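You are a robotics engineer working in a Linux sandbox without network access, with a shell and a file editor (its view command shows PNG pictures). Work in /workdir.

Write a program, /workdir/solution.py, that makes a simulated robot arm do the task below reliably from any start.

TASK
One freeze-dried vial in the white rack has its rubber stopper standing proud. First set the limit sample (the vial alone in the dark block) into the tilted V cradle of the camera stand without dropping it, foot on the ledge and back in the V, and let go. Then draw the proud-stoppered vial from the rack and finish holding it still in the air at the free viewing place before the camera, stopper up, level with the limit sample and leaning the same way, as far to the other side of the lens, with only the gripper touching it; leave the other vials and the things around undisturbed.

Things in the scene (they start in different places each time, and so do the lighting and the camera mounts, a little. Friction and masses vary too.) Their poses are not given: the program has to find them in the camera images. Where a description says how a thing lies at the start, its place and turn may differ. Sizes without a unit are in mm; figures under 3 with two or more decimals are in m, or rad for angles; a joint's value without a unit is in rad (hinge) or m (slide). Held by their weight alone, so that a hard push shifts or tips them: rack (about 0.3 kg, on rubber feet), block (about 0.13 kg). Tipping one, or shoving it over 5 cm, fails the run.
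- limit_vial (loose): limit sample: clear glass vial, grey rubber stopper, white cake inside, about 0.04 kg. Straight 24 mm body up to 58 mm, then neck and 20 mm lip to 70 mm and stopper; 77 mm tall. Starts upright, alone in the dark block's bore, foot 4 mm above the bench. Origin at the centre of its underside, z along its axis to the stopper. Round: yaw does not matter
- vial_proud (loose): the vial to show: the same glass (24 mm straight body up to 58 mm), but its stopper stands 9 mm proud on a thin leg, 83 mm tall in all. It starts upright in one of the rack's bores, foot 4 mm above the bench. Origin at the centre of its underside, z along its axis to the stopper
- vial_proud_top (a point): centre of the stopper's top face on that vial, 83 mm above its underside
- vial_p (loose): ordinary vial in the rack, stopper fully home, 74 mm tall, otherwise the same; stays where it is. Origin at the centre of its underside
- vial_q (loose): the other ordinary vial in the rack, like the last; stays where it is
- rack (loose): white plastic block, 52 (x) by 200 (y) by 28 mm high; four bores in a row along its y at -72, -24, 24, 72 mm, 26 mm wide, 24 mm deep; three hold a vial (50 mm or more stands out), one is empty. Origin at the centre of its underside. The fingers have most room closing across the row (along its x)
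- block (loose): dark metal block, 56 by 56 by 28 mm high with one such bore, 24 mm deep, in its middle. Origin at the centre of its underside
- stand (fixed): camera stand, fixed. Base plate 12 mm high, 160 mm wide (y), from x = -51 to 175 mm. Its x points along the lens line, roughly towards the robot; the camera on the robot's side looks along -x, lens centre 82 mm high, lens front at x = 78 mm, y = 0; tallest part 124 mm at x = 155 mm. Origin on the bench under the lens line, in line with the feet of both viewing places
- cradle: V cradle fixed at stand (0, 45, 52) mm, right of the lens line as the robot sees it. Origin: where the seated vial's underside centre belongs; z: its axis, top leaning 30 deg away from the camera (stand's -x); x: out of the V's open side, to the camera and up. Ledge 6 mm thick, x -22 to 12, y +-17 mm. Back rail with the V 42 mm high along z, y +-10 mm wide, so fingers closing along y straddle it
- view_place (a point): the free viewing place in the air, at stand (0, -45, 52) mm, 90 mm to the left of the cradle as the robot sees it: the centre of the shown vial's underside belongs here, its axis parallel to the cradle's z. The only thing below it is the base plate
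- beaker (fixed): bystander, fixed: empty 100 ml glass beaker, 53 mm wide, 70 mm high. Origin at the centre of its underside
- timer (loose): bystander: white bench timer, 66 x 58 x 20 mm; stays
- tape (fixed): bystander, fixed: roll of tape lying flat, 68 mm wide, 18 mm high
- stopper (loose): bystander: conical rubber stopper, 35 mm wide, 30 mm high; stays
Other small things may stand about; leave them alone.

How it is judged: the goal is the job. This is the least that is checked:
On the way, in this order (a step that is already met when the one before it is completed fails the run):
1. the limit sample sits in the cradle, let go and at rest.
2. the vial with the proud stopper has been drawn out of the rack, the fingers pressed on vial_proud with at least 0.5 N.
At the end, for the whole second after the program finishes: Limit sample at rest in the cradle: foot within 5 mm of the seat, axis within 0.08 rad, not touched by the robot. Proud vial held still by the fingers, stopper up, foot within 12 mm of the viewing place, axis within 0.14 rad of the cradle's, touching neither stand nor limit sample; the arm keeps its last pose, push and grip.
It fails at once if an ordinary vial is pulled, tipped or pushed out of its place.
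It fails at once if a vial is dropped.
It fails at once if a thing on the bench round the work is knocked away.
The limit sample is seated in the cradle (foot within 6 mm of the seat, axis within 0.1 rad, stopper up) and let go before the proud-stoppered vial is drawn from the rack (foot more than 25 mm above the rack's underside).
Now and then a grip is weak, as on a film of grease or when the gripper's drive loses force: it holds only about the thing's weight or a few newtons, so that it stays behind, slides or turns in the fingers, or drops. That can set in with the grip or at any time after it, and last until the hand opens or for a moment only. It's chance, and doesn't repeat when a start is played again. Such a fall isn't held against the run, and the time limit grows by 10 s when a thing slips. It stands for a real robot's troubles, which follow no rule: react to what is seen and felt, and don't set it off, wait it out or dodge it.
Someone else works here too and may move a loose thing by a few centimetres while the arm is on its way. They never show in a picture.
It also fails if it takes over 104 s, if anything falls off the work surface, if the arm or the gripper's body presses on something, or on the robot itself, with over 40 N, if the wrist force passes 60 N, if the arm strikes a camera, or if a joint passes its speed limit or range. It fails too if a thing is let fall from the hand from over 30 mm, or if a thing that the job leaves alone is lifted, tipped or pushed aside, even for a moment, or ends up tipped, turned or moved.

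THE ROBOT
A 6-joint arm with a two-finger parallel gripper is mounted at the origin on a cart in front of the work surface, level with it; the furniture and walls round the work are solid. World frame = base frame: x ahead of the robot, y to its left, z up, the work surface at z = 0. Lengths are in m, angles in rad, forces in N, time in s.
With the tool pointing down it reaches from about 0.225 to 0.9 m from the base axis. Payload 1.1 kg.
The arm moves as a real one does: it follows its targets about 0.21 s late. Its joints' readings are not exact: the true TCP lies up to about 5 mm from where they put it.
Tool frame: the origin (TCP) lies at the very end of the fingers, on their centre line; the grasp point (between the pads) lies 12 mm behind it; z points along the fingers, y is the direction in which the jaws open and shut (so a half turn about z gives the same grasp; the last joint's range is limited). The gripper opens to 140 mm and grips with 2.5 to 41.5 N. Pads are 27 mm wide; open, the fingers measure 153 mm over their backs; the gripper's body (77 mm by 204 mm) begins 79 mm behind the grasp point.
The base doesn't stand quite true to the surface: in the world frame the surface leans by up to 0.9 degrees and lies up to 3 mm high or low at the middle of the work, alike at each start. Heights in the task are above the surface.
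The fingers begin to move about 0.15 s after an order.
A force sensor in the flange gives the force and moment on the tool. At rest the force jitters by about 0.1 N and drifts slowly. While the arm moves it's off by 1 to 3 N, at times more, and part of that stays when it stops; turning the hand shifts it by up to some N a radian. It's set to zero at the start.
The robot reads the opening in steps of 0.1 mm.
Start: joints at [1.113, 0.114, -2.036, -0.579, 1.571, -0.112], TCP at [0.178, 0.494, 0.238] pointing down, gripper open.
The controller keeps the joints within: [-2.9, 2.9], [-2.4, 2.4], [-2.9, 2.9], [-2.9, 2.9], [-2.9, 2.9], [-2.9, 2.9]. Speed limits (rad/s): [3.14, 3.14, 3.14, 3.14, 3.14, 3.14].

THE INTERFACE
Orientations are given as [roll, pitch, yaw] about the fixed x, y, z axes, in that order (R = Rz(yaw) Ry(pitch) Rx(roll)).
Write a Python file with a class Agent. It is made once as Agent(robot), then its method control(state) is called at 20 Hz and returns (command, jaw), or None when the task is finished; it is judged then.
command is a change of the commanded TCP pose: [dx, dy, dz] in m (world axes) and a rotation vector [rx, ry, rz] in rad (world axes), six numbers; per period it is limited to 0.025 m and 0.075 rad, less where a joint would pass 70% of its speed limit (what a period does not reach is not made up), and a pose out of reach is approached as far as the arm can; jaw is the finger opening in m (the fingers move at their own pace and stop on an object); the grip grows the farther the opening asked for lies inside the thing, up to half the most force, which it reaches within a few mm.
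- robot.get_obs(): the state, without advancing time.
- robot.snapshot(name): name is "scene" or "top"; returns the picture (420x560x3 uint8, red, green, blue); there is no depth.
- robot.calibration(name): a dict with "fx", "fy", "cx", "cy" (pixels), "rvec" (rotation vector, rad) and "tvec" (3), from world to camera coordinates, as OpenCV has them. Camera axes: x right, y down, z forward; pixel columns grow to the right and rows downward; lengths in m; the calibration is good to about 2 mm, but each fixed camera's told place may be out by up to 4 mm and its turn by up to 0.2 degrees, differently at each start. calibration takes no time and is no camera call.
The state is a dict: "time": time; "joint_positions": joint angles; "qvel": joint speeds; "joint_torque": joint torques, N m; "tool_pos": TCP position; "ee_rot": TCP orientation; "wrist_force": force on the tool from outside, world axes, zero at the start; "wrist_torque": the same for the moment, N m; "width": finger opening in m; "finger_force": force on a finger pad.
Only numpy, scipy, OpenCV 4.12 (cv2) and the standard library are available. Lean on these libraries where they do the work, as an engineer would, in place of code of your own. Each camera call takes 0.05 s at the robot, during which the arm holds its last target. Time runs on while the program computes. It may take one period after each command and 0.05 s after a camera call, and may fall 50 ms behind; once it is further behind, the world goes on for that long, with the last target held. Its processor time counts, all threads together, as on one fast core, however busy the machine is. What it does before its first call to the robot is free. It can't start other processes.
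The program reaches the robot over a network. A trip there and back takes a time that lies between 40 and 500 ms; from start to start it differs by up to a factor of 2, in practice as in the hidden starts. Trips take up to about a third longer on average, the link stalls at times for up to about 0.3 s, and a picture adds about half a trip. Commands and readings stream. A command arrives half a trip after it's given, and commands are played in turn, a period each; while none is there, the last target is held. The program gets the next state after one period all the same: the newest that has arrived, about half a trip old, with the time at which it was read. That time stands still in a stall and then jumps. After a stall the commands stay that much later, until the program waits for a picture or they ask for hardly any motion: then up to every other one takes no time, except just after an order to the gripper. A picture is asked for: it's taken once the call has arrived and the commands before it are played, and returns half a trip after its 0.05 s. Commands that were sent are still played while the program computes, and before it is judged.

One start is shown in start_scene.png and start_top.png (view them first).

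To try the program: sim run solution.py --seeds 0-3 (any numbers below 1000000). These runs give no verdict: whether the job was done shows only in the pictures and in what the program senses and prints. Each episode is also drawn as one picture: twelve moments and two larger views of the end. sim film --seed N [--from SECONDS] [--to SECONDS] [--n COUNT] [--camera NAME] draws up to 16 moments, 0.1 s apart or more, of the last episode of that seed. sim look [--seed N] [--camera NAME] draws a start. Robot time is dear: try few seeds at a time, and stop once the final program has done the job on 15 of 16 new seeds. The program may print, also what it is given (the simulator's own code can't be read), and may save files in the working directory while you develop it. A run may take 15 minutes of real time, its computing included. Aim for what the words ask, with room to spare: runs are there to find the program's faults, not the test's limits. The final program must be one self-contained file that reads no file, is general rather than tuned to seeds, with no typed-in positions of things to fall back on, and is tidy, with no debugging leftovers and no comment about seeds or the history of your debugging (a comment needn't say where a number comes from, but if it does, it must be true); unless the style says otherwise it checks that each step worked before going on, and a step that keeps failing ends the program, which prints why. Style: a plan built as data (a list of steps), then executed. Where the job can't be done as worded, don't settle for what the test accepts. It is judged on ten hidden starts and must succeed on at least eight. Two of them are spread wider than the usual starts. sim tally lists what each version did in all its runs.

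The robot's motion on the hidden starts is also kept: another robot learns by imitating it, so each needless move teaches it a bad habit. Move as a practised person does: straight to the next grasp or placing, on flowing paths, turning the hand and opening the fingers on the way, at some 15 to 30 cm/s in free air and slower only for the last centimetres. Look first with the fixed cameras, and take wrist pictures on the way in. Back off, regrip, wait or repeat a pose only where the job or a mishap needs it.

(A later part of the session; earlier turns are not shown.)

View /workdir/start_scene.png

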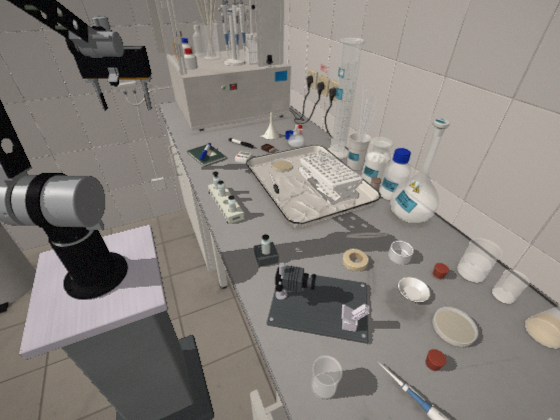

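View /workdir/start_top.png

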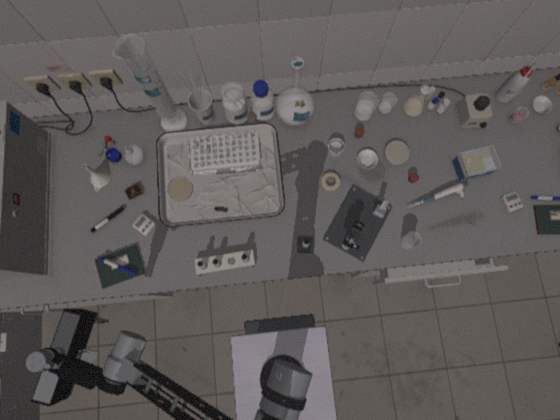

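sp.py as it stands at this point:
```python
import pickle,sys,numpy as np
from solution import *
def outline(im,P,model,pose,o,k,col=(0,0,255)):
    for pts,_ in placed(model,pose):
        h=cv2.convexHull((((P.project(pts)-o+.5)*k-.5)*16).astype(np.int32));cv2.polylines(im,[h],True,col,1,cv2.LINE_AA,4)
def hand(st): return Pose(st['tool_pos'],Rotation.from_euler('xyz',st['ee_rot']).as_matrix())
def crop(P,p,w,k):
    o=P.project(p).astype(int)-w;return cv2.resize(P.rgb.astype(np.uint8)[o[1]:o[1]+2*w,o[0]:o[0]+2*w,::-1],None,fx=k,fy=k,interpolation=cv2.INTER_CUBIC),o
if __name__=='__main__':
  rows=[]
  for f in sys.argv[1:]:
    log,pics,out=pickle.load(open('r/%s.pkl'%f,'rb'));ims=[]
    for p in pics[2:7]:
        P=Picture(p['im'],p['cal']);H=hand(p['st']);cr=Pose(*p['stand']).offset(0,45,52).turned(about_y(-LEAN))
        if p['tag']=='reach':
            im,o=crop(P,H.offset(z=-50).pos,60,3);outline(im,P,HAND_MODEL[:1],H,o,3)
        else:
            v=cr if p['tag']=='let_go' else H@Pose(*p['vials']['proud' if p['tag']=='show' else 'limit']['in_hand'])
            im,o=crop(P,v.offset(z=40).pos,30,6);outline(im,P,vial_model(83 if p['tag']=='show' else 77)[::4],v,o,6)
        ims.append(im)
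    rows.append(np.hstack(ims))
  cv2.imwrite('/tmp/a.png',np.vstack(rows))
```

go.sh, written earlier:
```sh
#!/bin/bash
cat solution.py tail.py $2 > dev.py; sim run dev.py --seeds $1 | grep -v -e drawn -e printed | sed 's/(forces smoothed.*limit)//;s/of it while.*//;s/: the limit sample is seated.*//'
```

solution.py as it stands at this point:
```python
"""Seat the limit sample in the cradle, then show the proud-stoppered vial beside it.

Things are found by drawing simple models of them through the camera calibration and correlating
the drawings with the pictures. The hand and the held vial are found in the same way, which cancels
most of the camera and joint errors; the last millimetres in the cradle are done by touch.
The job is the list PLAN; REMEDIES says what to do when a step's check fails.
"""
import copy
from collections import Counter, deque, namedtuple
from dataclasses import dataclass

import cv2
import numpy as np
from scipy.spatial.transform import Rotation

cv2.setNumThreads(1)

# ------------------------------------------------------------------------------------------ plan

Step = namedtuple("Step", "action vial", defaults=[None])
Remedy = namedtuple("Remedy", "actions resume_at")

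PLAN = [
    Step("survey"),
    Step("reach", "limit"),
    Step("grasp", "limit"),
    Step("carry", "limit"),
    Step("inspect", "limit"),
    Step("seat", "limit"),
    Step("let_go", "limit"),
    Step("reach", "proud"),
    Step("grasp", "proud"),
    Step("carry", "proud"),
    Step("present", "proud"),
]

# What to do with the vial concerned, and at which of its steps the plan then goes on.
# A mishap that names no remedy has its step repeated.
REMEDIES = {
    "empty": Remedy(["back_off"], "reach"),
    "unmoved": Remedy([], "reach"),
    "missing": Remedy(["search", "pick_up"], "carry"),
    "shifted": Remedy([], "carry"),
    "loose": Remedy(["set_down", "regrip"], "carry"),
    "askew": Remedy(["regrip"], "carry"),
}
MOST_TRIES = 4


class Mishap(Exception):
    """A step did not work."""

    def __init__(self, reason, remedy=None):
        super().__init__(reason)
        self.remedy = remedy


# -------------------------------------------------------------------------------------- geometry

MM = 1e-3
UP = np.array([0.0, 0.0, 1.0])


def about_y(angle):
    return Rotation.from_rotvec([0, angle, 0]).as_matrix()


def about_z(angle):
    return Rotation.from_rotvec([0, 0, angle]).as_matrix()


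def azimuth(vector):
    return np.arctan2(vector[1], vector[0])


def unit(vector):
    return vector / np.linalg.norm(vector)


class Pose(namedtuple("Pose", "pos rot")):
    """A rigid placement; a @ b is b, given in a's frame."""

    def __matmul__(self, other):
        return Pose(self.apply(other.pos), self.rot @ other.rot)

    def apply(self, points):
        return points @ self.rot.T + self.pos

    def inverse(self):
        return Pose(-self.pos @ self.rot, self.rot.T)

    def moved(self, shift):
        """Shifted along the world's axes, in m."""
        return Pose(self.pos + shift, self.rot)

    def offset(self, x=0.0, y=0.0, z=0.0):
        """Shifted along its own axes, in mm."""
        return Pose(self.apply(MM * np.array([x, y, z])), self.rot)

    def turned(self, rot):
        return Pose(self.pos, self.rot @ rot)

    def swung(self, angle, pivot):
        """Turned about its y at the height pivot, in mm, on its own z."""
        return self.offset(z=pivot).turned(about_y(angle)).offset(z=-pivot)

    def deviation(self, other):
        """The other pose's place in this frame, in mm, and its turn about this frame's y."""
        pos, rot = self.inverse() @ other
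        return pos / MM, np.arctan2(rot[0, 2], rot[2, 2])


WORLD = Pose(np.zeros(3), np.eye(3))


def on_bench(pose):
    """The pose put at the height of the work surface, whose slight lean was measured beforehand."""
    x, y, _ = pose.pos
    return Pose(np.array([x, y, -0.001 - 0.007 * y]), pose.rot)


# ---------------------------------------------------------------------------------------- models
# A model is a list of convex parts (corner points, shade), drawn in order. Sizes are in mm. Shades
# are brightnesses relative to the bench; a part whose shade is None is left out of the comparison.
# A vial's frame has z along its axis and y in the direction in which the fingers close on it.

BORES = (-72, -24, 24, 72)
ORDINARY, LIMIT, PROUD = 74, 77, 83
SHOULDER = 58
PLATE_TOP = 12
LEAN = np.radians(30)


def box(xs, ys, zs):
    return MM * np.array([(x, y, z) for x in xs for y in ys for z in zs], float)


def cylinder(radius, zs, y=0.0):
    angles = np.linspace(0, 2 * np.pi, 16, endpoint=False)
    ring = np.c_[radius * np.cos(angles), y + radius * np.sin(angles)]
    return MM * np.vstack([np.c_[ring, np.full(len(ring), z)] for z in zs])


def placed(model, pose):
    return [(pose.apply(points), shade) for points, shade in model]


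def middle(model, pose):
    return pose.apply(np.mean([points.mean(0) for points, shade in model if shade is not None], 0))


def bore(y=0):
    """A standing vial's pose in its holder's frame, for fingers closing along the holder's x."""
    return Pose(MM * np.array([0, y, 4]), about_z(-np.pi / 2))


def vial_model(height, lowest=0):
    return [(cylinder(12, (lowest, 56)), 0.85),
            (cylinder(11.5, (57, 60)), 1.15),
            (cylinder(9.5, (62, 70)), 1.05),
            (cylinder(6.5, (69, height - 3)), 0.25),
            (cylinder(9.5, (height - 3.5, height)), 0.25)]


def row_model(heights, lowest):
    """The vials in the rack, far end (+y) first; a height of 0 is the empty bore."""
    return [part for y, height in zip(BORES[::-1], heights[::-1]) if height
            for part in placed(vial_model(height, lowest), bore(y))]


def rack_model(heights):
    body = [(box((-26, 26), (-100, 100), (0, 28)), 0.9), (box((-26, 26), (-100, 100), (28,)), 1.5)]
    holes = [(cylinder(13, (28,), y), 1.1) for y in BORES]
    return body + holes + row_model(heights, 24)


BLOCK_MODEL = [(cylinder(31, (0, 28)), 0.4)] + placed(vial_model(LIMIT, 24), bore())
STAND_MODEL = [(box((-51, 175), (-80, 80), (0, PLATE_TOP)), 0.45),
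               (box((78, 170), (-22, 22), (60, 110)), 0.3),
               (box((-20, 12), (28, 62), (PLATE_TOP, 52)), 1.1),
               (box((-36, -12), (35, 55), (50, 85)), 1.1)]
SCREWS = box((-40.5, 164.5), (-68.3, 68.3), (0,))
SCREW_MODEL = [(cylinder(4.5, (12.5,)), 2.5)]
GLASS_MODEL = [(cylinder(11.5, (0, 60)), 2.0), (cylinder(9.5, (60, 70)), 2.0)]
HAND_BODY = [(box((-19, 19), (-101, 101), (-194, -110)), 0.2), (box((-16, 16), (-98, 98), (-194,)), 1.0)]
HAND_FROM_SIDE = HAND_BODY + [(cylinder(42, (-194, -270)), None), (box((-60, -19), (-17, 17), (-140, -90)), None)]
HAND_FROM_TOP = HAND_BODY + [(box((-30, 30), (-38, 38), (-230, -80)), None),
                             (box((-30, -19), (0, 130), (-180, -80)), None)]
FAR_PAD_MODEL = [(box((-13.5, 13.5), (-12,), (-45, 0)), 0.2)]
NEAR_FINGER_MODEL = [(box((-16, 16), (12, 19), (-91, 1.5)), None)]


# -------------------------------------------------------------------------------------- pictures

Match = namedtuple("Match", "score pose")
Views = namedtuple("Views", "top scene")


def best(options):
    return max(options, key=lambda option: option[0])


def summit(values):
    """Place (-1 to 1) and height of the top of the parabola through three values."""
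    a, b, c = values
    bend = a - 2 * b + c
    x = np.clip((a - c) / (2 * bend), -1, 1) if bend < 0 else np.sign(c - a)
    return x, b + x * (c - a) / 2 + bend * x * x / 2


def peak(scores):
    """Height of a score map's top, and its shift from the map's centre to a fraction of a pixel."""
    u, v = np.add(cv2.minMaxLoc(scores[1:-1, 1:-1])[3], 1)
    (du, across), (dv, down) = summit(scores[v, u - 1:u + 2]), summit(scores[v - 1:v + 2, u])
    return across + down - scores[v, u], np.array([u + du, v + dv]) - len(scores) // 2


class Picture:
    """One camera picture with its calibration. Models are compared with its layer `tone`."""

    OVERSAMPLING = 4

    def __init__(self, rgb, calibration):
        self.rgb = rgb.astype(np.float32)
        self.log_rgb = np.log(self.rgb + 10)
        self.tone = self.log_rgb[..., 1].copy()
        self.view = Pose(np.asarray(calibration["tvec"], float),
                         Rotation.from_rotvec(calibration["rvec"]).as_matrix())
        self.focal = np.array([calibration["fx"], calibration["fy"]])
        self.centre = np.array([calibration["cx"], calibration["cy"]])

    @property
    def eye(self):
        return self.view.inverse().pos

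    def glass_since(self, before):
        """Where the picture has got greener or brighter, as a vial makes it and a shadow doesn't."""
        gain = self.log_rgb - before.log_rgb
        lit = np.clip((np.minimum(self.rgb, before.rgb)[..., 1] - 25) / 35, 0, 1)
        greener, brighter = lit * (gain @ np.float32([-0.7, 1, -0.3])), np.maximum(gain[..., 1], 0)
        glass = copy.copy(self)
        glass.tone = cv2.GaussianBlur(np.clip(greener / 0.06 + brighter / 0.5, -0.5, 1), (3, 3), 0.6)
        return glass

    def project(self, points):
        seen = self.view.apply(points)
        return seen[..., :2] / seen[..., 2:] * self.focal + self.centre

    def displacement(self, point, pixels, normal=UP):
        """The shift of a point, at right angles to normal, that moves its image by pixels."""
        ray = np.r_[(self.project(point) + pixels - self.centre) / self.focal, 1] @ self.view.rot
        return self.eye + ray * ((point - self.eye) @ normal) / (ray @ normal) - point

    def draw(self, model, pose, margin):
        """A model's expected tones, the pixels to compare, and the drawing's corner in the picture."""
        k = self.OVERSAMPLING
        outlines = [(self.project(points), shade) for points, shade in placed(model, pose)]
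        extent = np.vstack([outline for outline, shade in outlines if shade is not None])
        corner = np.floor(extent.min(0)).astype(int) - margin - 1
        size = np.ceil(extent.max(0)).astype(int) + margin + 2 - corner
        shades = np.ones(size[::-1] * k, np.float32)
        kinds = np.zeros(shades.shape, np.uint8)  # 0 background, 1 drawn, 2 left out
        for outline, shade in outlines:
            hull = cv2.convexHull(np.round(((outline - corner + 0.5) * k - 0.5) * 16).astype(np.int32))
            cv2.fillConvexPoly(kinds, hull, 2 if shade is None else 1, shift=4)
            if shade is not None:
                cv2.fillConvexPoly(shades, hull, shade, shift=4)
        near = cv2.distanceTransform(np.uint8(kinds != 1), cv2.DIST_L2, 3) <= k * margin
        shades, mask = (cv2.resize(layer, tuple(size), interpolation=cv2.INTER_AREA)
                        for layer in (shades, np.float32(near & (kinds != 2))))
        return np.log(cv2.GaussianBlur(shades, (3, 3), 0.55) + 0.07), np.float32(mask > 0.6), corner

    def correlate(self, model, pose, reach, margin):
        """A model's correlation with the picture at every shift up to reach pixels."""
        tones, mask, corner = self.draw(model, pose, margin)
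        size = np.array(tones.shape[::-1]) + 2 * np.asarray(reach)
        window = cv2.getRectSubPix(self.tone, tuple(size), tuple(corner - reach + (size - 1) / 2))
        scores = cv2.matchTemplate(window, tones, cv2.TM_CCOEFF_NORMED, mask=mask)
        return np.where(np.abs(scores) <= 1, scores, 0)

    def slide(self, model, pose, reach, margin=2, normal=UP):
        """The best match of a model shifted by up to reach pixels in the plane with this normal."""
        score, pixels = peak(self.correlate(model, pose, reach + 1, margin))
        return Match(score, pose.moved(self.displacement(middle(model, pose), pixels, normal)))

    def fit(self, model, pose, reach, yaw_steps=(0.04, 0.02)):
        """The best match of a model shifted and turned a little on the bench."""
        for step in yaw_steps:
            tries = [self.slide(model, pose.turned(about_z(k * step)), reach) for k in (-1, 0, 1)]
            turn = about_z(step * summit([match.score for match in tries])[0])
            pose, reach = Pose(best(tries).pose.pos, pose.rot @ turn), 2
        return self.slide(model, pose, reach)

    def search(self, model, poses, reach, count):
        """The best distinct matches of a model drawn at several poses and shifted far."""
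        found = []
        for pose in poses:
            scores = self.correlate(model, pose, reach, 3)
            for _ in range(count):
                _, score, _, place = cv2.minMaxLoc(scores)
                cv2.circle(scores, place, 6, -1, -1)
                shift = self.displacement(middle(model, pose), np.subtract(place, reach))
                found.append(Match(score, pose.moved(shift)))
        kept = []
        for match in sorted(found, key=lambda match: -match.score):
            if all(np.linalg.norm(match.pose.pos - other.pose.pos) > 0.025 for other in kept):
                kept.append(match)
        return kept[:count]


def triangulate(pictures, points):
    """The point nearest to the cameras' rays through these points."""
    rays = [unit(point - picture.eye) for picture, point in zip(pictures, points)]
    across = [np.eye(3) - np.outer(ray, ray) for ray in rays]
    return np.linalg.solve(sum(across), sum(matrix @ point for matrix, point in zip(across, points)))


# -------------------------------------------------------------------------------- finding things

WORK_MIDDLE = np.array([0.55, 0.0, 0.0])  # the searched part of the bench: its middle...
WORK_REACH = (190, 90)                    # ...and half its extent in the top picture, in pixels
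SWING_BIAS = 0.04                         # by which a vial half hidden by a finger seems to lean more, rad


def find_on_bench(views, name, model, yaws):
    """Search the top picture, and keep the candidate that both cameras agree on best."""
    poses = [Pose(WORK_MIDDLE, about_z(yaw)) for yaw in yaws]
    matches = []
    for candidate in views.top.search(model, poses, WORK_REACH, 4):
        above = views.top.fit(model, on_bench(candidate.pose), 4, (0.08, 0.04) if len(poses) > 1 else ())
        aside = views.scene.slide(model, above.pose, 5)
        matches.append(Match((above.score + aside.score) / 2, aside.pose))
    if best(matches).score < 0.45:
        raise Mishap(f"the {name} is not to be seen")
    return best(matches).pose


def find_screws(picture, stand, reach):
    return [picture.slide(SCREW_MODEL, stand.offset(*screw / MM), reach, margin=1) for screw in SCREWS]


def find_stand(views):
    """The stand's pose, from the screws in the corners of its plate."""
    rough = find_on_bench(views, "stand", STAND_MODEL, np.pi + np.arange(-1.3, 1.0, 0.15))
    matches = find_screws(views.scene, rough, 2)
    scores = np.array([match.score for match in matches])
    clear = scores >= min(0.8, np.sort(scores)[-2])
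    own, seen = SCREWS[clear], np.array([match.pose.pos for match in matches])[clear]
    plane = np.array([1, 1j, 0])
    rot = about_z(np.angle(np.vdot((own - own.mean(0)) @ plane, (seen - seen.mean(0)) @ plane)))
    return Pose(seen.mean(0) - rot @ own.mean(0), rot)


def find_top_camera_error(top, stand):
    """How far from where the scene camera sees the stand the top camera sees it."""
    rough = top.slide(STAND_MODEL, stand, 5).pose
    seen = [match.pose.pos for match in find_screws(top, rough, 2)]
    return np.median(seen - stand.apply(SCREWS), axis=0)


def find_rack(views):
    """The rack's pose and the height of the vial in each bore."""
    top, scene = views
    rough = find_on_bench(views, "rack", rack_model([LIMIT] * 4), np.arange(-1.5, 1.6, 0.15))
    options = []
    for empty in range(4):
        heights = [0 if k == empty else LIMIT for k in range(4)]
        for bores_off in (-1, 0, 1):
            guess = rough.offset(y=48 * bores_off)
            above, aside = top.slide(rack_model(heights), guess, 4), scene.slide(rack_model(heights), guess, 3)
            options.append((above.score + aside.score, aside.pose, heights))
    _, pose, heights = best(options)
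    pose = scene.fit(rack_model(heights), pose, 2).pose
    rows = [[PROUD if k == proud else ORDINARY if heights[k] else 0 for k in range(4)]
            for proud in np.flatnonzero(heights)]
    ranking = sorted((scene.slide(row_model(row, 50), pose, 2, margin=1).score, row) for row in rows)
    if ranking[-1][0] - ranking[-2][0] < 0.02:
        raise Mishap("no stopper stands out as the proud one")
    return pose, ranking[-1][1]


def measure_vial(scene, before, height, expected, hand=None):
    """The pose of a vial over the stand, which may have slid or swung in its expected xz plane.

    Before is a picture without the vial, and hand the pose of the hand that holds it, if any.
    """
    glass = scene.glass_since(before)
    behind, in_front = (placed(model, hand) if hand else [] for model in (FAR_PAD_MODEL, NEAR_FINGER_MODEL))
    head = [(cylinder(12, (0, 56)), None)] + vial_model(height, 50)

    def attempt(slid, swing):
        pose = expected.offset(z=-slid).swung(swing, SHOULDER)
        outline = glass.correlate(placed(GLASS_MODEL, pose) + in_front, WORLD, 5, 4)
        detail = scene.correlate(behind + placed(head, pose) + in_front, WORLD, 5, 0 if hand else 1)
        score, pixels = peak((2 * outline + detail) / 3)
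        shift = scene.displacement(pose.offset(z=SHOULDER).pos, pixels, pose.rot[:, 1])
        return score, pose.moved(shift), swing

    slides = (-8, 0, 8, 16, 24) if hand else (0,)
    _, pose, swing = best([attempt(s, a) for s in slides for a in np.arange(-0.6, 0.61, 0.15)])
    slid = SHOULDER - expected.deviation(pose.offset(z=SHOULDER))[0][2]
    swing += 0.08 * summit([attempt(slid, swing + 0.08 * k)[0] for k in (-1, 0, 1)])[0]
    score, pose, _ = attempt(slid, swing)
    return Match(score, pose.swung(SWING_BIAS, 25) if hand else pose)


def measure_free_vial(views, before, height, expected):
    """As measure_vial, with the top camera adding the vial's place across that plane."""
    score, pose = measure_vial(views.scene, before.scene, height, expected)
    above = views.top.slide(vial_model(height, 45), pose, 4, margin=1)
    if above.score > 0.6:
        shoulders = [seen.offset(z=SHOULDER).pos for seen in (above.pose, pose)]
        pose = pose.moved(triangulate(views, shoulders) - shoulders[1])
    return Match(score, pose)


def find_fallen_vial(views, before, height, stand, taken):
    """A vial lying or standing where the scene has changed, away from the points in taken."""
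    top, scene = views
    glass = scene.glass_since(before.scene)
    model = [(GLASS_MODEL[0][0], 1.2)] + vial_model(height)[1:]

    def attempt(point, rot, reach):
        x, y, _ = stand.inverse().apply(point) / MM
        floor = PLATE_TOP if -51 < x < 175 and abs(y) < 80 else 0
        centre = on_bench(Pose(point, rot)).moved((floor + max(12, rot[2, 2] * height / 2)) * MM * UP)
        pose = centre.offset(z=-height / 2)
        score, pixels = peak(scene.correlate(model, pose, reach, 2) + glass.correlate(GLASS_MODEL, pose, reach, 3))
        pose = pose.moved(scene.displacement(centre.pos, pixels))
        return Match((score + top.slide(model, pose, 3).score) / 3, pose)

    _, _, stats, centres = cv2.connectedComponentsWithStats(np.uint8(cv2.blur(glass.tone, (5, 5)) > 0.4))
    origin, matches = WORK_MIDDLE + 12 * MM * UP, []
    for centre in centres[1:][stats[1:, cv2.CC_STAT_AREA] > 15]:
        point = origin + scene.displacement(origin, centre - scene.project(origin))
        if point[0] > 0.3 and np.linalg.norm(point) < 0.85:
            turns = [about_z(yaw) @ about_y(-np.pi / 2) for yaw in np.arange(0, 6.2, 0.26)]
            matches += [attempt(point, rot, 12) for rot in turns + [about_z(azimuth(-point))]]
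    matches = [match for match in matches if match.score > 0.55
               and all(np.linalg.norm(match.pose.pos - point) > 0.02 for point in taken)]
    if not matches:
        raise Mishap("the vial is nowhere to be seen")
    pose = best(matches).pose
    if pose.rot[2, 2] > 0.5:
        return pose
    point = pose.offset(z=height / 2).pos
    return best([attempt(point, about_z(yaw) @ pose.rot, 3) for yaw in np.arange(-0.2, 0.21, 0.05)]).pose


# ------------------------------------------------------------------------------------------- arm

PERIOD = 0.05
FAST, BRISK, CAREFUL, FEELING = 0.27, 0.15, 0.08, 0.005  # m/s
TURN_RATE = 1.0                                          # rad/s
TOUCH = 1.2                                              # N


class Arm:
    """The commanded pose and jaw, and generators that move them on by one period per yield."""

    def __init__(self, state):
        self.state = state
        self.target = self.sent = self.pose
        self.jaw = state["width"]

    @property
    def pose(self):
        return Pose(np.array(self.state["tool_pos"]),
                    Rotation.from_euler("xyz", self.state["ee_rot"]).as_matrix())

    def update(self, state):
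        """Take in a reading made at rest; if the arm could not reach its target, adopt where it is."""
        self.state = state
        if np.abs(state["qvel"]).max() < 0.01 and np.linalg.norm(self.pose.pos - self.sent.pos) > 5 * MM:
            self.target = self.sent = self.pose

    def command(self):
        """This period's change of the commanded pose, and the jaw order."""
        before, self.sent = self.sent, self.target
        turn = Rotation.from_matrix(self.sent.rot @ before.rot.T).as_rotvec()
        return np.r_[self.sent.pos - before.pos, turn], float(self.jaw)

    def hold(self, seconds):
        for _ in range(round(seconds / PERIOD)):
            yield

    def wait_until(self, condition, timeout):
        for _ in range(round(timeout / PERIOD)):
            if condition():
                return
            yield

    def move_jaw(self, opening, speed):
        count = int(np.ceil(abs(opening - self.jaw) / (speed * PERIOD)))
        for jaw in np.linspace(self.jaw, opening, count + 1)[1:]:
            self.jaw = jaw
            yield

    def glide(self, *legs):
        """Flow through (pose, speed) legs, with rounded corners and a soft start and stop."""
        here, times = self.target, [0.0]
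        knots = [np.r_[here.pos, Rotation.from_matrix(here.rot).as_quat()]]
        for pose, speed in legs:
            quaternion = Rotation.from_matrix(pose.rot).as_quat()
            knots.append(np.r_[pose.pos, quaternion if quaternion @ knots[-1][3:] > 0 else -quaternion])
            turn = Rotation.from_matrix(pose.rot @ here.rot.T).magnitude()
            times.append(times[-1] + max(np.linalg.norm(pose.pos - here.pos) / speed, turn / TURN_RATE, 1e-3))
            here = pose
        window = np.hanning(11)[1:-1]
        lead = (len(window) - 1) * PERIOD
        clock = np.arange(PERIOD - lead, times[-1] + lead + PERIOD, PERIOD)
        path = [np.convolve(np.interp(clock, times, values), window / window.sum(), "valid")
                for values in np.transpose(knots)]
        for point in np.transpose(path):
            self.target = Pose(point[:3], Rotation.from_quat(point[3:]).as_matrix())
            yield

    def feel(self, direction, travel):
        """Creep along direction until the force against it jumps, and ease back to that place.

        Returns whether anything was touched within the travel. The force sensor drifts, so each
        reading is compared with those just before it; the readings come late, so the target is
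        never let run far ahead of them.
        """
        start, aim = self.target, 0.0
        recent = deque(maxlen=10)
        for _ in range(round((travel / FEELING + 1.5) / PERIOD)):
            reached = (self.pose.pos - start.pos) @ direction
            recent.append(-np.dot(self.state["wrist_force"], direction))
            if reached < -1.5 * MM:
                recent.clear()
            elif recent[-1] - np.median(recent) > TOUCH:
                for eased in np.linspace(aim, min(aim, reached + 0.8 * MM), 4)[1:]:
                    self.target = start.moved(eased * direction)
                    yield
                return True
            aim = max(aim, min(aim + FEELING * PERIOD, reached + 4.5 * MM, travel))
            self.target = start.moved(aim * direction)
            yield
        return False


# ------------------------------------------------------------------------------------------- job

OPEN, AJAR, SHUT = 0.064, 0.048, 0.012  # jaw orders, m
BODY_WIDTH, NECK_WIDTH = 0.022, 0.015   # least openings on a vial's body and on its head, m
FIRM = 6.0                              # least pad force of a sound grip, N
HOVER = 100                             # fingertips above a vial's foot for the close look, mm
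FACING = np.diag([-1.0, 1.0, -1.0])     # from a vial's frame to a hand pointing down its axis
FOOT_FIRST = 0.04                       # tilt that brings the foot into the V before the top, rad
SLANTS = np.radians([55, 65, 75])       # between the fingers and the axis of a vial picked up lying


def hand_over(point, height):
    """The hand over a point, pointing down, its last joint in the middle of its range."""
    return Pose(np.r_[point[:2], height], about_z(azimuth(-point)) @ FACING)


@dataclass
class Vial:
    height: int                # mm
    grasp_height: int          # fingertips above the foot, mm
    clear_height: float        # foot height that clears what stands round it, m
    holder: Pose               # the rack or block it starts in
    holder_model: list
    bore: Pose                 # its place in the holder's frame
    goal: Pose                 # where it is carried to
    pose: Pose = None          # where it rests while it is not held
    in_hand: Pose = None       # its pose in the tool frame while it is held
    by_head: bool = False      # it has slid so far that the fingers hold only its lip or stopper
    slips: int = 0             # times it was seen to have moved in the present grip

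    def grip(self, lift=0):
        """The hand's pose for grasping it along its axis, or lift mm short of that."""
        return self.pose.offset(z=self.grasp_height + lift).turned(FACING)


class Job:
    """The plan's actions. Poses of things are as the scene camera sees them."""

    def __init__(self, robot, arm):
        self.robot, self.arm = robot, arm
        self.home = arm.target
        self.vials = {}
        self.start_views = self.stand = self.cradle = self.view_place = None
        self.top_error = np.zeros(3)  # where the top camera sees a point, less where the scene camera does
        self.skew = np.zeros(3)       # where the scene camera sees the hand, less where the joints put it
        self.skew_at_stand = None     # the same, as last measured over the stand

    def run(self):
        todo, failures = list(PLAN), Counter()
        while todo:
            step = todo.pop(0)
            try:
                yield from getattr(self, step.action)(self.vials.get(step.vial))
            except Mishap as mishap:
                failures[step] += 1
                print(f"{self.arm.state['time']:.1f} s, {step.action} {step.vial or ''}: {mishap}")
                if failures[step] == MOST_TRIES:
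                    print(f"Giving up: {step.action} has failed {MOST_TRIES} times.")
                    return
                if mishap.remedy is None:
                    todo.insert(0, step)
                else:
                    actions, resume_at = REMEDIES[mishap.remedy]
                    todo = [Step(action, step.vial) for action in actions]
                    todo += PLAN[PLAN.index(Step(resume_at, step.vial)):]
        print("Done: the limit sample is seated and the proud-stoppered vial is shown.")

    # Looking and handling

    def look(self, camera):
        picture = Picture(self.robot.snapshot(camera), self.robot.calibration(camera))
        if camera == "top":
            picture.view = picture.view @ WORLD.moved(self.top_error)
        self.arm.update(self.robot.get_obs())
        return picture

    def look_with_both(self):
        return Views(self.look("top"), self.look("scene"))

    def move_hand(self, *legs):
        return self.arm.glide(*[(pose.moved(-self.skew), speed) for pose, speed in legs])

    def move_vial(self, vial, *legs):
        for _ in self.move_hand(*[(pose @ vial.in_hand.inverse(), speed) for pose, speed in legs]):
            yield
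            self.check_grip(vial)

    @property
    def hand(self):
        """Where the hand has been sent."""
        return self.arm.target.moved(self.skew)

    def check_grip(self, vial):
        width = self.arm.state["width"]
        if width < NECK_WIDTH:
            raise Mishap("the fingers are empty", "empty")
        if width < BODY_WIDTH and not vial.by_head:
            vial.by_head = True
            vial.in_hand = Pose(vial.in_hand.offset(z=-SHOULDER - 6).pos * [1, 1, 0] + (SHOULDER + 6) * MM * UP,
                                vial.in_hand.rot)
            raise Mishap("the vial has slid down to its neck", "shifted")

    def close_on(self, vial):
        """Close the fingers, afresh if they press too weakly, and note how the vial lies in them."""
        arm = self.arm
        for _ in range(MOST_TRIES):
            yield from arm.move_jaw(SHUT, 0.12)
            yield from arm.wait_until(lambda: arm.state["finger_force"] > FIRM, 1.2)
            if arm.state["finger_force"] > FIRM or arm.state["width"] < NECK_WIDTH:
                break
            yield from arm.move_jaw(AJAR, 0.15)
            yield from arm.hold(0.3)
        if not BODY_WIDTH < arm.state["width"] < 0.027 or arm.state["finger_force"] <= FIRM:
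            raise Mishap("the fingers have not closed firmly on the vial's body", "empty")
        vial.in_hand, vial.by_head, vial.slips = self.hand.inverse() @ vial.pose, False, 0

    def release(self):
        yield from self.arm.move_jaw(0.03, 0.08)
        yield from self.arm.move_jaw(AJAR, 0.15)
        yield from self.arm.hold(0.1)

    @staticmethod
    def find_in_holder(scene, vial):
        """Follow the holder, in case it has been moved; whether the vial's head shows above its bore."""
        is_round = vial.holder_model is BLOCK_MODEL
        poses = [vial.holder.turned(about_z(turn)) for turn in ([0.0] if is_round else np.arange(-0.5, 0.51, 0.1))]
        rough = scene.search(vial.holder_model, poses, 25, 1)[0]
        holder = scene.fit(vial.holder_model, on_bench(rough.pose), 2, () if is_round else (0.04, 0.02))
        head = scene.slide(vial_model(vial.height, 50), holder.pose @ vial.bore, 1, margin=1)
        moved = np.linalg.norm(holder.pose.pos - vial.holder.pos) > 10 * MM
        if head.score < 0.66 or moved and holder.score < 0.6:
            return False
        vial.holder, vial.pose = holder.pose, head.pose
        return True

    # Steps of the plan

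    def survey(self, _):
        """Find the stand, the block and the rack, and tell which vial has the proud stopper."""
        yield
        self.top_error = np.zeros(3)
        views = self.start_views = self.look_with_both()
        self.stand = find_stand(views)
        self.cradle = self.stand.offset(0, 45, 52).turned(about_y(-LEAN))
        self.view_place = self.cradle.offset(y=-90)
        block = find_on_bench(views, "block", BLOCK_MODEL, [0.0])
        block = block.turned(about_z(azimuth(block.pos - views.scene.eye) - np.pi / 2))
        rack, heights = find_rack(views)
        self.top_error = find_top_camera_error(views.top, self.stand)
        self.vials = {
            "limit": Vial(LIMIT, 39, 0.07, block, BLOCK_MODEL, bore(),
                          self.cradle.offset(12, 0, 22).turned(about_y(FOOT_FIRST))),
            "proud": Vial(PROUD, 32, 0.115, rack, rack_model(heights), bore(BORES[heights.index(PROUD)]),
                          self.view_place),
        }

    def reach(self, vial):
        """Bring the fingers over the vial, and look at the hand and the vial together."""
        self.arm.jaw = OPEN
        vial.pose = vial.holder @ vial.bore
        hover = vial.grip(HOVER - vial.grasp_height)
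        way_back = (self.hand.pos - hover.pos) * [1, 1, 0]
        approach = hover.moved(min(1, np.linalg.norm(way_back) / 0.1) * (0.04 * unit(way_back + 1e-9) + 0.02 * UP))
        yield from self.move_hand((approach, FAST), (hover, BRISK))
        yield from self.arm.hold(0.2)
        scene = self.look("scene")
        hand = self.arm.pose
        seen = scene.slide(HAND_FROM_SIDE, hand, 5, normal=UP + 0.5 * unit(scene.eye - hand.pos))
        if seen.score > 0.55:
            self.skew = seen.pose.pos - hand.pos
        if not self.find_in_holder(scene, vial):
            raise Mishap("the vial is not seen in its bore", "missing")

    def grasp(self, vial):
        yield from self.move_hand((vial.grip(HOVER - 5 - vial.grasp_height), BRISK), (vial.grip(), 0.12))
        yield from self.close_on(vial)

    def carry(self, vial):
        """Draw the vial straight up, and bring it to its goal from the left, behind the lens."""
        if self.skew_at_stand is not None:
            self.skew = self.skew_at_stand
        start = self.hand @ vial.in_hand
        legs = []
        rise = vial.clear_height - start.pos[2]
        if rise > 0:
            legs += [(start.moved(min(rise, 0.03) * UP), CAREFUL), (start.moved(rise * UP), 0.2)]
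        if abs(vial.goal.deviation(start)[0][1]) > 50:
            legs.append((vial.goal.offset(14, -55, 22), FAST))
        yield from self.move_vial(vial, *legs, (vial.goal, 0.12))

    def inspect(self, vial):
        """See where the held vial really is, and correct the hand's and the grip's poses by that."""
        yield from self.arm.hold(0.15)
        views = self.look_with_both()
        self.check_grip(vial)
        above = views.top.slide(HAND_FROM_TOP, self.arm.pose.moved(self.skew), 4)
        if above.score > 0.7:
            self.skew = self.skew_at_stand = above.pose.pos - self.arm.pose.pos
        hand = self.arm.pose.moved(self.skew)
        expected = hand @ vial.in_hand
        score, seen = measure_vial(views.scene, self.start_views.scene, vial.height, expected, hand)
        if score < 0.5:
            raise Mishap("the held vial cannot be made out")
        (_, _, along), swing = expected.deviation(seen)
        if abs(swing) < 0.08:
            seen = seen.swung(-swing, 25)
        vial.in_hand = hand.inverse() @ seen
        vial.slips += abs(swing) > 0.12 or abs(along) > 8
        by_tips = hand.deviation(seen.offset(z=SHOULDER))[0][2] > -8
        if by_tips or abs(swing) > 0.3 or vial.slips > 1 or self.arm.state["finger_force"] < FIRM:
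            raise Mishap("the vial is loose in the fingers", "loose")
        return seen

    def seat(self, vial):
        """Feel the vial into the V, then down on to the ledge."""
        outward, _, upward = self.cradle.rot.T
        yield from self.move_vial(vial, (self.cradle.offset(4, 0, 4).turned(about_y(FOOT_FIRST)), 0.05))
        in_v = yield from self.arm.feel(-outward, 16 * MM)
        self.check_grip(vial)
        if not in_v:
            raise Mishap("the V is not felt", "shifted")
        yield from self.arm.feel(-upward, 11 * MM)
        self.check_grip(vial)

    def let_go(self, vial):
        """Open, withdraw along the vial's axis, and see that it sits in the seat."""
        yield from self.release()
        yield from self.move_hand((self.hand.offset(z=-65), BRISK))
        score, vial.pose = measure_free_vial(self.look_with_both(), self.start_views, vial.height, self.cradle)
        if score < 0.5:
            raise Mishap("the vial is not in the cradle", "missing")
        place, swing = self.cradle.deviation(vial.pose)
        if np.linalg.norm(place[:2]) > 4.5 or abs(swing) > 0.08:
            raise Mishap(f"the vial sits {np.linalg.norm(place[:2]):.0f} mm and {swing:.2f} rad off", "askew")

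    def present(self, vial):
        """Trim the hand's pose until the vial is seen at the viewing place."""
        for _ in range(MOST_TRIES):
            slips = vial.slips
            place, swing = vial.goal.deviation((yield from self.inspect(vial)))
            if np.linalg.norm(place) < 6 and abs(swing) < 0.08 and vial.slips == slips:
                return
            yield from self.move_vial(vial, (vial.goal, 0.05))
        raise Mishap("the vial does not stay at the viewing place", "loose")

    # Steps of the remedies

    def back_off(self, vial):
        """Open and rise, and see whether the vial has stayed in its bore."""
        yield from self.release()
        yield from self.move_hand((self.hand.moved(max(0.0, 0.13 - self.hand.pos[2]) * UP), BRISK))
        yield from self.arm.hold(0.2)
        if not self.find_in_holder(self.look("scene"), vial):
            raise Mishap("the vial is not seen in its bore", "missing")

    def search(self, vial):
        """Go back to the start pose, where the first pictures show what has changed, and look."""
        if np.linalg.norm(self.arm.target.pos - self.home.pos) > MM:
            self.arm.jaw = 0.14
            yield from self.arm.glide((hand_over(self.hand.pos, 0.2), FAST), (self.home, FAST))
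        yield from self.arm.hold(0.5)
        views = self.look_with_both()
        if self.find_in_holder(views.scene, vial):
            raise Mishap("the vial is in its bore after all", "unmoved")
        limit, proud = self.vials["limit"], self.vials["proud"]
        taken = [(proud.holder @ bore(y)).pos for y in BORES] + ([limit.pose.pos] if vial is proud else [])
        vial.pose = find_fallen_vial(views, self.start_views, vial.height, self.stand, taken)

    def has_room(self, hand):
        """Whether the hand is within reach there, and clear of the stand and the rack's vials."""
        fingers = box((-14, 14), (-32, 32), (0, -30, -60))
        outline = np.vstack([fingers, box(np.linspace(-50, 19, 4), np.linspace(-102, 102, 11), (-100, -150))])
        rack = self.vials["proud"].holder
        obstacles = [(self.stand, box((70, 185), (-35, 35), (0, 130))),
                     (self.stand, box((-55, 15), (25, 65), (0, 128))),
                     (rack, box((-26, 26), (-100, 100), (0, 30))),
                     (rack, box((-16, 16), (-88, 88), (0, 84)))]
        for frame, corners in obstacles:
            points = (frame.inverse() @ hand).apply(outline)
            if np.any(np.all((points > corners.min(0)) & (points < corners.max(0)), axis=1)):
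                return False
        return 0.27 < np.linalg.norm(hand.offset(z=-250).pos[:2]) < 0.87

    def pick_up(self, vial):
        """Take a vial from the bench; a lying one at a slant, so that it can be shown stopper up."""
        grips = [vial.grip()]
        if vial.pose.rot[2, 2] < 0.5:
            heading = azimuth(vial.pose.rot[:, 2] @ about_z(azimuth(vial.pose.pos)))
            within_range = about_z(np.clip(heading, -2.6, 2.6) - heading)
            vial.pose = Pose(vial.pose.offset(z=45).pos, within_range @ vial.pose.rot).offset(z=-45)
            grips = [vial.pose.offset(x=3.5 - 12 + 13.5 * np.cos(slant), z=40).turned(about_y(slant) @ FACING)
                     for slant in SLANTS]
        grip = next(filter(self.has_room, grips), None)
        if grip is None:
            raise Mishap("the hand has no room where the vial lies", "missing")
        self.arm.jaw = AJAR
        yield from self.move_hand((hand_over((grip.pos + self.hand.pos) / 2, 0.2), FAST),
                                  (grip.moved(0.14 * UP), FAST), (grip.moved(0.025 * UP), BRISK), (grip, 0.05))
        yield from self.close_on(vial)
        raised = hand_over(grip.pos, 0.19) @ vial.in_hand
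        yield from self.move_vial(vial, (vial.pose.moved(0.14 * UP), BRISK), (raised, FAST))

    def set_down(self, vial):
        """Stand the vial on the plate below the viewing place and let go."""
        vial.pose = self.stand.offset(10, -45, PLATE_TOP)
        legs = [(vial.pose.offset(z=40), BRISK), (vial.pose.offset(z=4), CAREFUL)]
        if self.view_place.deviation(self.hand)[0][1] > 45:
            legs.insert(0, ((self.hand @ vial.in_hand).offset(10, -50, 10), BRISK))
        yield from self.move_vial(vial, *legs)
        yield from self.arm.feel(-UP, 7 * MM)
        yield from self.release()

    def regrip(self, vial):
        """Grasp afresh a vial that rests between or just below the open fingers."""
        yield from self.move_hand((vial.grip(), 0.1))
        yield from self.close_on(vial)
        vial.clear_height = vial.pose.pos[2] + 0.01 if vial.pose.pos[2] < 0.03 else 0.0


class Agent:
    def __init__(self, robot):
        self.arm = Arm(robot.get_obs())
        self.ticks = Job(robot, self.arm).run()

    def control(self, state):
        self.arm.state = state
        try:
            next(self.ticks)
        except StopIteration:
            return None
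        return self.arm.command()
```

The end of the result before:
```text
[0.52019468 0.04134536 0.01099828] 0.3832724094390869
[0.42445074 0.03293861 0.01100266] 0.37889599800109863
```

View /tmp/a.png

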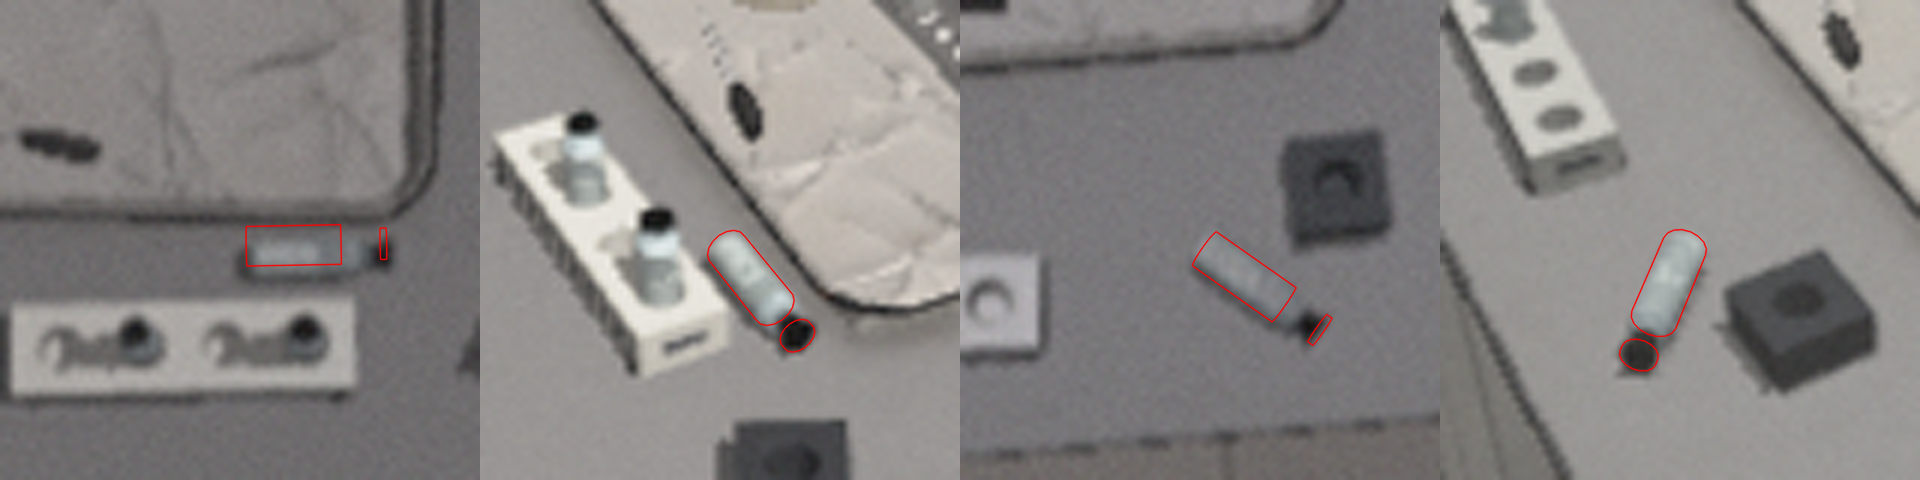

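```bash
cd /workdir; python3 - <<'E'
s=open('solution.py').read()
def rep(a,b):
    global s
    assert s.count(a)==1,a
    s=s.replace(a,b)
rep('by_tips = hand.deviation(seen.offset(z=SHOULDER))[0][2] > -8','by_tips = seen.deviation(hand)[0][2] > SHOULDER - 8')
rep('''        vial.pose = self.stand.offset(10, -45, PLATE_TOP)
''','''        vial.pose = self.stand.offset(-5, -45, PLATE_TOP)
        if not self.has_room(vial.pose @ vial.in_hand.inverse()):
            raise Mishap("the hand has no room to stand the vial down")
''')
open('solution.py','w').write(s)
E
sed 's/__F__/limit=[(24,2,.0245)],proud=[(0,14,.03)]/' inj.py > i1.py; ./go.sh 27 i1.py
sed 's/__F__/limit=[(0,14,.03)],proud=[(26,3,.0242)]/' inj.py > i1.py; ./go.sh 28 i1.py
sed 's/__F__/limit=[(26,8,.03)]/' inj.py > i1.py; ./go.sh 31-32 i1.py
sed 's/__F__/proud=[(42,8,.03)]/' inj.py > i1.py; ./go.sh 33-34 i1.py
```

```text
seed 27: ran (61.81 s, 1.77 s 
  peaks : {'wrist_N': 9.92, 'joint_speed': 0.57}
    INJECT limit 24 2 0.0245
     held 0.93 0.94 [-12.8  -0.  -21.3] 0.12 vs goal [-11.2 -10.9 -21.3]
    11.6 s, inspect limit: the vial is loose in the fingers
     feel False 7.0
     held 0.84 0.93 [ 0.9  0.  -6.6] 0.05 vs goal [ 1.6 -0.3 -6.1]
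     feel True 12.2
     feel False 11.0
     SEATED 0.89 [-4.6  2.4  0.4] 0.07
    30.9 s, let_go limit: the vial sits 5 mm and 0.07 rad off
     held 0.91 0.92 [ 4.8  0.  -0.5] -0.07 vs goal [ 6.1  2.6 -0.4]
     feel True 6.3
     feel True 0.1
     SEATED 0.90 [-3.3 -1.3  0.5] 0.04
    INJECT proud 0 14 0.03
    47.9 s, carry proud: the vial has slid down to its neck
    47.9 s, carry proud: the fingers are empty
     held 0.93 0.93 [-5.1 -0.  -3.9] 0.03 vs goal [-5.6 -3.1 -2.8]
     held 0.90 0.92 [0.9 0.  0.2] 0.01 vs goal [0.9 0.8 1. ]
    Done
    key 72641
1 run
seed 28: ran (55.93 s, 1.8 s 
  peaks : {'wrist_N': 6.72, 'joint_speed': 0.32}
    INJECT limit 0 14 0.03
    8.3 s, carry limit: the vial has slid down to its neck
    8.3 s, carry limit: the fingers are empty
     held 0.93 0.94 [-2.8  0.  -0.6] 0.02 vs goal [ 1.3 -6.  -1.9]
     feel True 7.6
     feel True 5.4
     SEATED 0.81 [-2.8 -0.5 -1.1] 0.01
    INJECT proud 26 3 0.0242
    32.4 s, carry proud: the vial has slid down to its neck
    32.4 s, carry proud: the fingers are empty
    34.0 s, back_off proud: the vial is not seen in its bore
     held 0.34 0.85 [-10.8   0.   -7.5] 0.56 vs goal [-16.7  -1.7  -3.2]
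    53.1 s, present proud: the held vial cannot be made out
     held 0.59 0.86 [-6.4  0.  -6.3] 0.42 vs goal [-12.1   1.6  -2.2]
    54.4 s, present proud: the vial is loose in the fingers
    54.4 s, set_down proud: the hand has no room to stand the vial down
    54.4 s, set_down proud: the hand has no room to stand the vial down
    54.4 s, set_down proud: the hand has no room to stand the vial down
    54.4 s, set_down proud: the hand has no room to stand the vial down
    Giving up: set_down has failed 4 times.
    key 15196
1 run
seed 31: ran (35.18 s, 1.2 s 
  peaks : {'wrist_N': 7.31, 'joint_speed': 0.27}
    INJECT limit 26 8 0.03
    7.5 s, carry limit: the vial has slid down to its neck
    7.7 s, carry limit: the fingers are empty
     held 0.90 0.94 [-3.6  0.   2.1] 0.02 vs goal [-1.1 -2.9  1.7]
     feel True 6.6
     feel True 2.8
     SEATED 0.85 [0.9 0.2 0.7] -0.02
     held 0.86 0.93 [-0.9 -0.   3.1] 0.00 vs goal [-0.7 -1.3  3.8]
    Done
    key 24215
seed 32: ran (49.64 s, 1.56 s 
  peaks : {'wrist_N': 8.02, 'joint_speed': 0.37}
    INJECT limit 26 8 0.03
    8.7 s, carry limit: the vial has slid down to its neck
    8.8 s, carry limit: the fingers are empty
    10.3 s, back_off limit: the vial is not seen in its bore
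     held 0.77 0.89 [-7.9  0.  -2.6] 0.17 vs goal [-12.7  -5.6   0.8]
     feel True 5.6
     feel True 8.1
     SEATED 0.86 [ 2.9 -0.2  1.8] -0.06
     held 0.81 0.93 [-1.2 -0.  -5.7] 0.01 vs goal [ 4.2 -4.8 -7.8]
     held 0.85 0.92 [0.5 0.  4. ] 0.00 vs goal [2.  3.4 3.9]
    Done
    key 60760
2 run
seed 33: ran (71.34 s, 3.73 s 
  peaks : {'wrist_N': 8.77, 'joint_speed': 0.5}
     held 0.90 0.94 [-3.2 -0.  -1.8] 0.02 vs goal [-2.1 -3.5 -1.6]
     feel True 9.0
     feel True 6.1
     SEATED 0.86 [0.8 1.4 1.4] -0.01
    INJECT proud 42 8 0.03
    28.2 s, carry proud: the vial has slid down to its neck
    28.3 s, carry proud: the fingers are empty
    30.1 s, back_off proud: the vial is not seen in its bore
     held 0.60 0.85 [ -4.5  -0.  -61.5] 0.11 vs goal [ -9.7   0.7 -57.7]
    47.4 s, present proud: the vial is loose in the fingers
     feel False 7.0
    55.1 s, regrip proud: the fingers have not closed firmly on the vial's body
    57.4 s, back_off proud: the vial is not seen in its bore
    63.0 s, pick_up proud: the hand has no room where the vial lies
    65.2 s, pick_up proud: the hand has no room where the vial lies
    67.2 s, pick_up proud: the hand has no room where the vial lies
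    69.3 s, pick_up proud: the hand has no room where the vial lies
    Giving up: pick_up has failed 4 times.
    key 64060
seed 34: ran (70.15 s, 3.93 s 
  peaks : {'wrist_N': 7.91, 'joint_speed': 0.46}
     held 0.88 0.94 [-11.5   0.   -3.2] 0.17 vs goal [-11.2  -5.4  -2.4]
     feel True 6.3
     feel True 5.9
     SEATED 0.83 [2.9 1.4 2. ] -0.01
    INJECT proud 42 8 0.03
    27.2 s, carry proud: the vial has slid down to its neck
    27.2 s, carry proud: the fingers are empty
    29.0 s, back_off proud: the vial is not seen in its bore
     held 0.35 0.88 [-12.8   0.  -17.3] 0.42 vs goal [-17.7  -1.  -13.6]
    46.6 s, present proud: the held vial cannot be made out
     held 0.59 0.89 [-13.8   0.  -13.7] 0.47 vs goal [-18.7   1.1 -10.1]
    47.7 s, present proud: the vial is loose in the fingers
     feel False 7.0
    54.7 s, regrip proud: the fingers have not closed firmly on the vial's body
    56.9 s, back_off proud: the vial is not seen in its bore
    62.5 s, pick_up proud: the hand has no room where the vial lies
    64.4 s, pick_up proud: the hand has no room where the vial lies
    66.3 s, pick_up proud: the hand has no room where the vial lies
    68.2 s, pick_up proud: the hand has no room where the vial lies
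    Giving up: pick_up has failed 4 times.
    key 08358
2 run
```

```bash
cd /workdir; cat > t15.py <<'E'
from sp import *
np.set_printoptions(precision=1,suppress=True,linewidth=200)
ims=[]
for f in sys.argv[1:]:
    f,sel=f.split(':');sel=[int(x) for x in sel.split(',')];n=-1
    log,pics,out=pickle.load(open('r/%s.pkl'%f,'rb'))
    B=Picture(pics[1]['im'],pics[1]['cal']);cr=Pose(*pics[2]['stand']).offset(0,45,52).turned(about_y(-LEAN))
    for a,b in zip(pics[2:],pics[3:]):
        if a['cam']=='top' and a['tag']=='inspect':
            n+=1
            if n not in sel: continue
            top=Picture(a['im'],a['cal']);top.view=top.view@WORLD.moved(a['te']);sc=Picture(b['im'],b['cal'])
            v=b['vials']['limit' if abs(cr.deviation(hand(b['st']))[0][1])<45 else 'proud']
            H=top.slide(HAND_FROM_TOP,hand(b['st']).moved(b['skew']),4).pose;e=H@Pose(*v['in_hand'])
            m=measure_vial(sc,B,v['height'],e,H);print(f,n,round(m.score,2),*e.deviation(m.pose),b['st']['width'],b['st']['finger_force'])
            im,o=crop(sc,e.offset(z=40).pos,36,4)
            g=sc.glass_since(B).tone;g=cv2.cvtColor(cv2.resize(np.clip(80+150*g[o[1]:o[1]+72,o[0]:o[0]+72],0,255).astype(np.uint8),None,fx=4,fy=4,interpolation=2),8)
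            for I in(im,g):
              for pts,_ in placed(vial_model(v['height'])[::4],m.pose):
                for q in cv2.convexHull(((sc.project(pts)-o+.5)*4).astype(np.int32))[:,0]: cv2.circle(I,tuple(q),1,(0,0,255),-1)
            ims.append(np.vstack([im,g]))
cv2.imwrite('/tmp/a.png',cv2.resize(np.hstack(ims[:7]),None,fx=1,fy=1))
E
python3 t15.py 15196:1 64060:1 08358:0,1 60760:0 72641:0,1
```

View /tmp/a.png

```text
15196 1 0.34 [-10.8   0.   -7.5] 0.5600000017881394 0.023328 20.74595868587494
64060 1 0.6 [ -4.5  -0.  -61.5] 0.1100000017881393 0.023328 20.610096967429854
08358 0 0.88 [-11.5   0.   -3.2] 0.1650624615699054 0.023328 20.749909579753876
08358 1 0.35 [-12.8   0.  -17.3] 0.41999999821186085 0.023472 20.439800368621945
60760 0 0.77 [-7.9  0.  -2.6] 0.16910026833415062 0.02304 20.74523719958961
72641 0 0.93 [-12.8  -0.  -21.3] 0.11697607576847095 0.022464 20.729136541485786
72641 1 0.84 [ 0.9  0.  -6.6] 0.05139070279896269 0.023184 20.558832585811615
```

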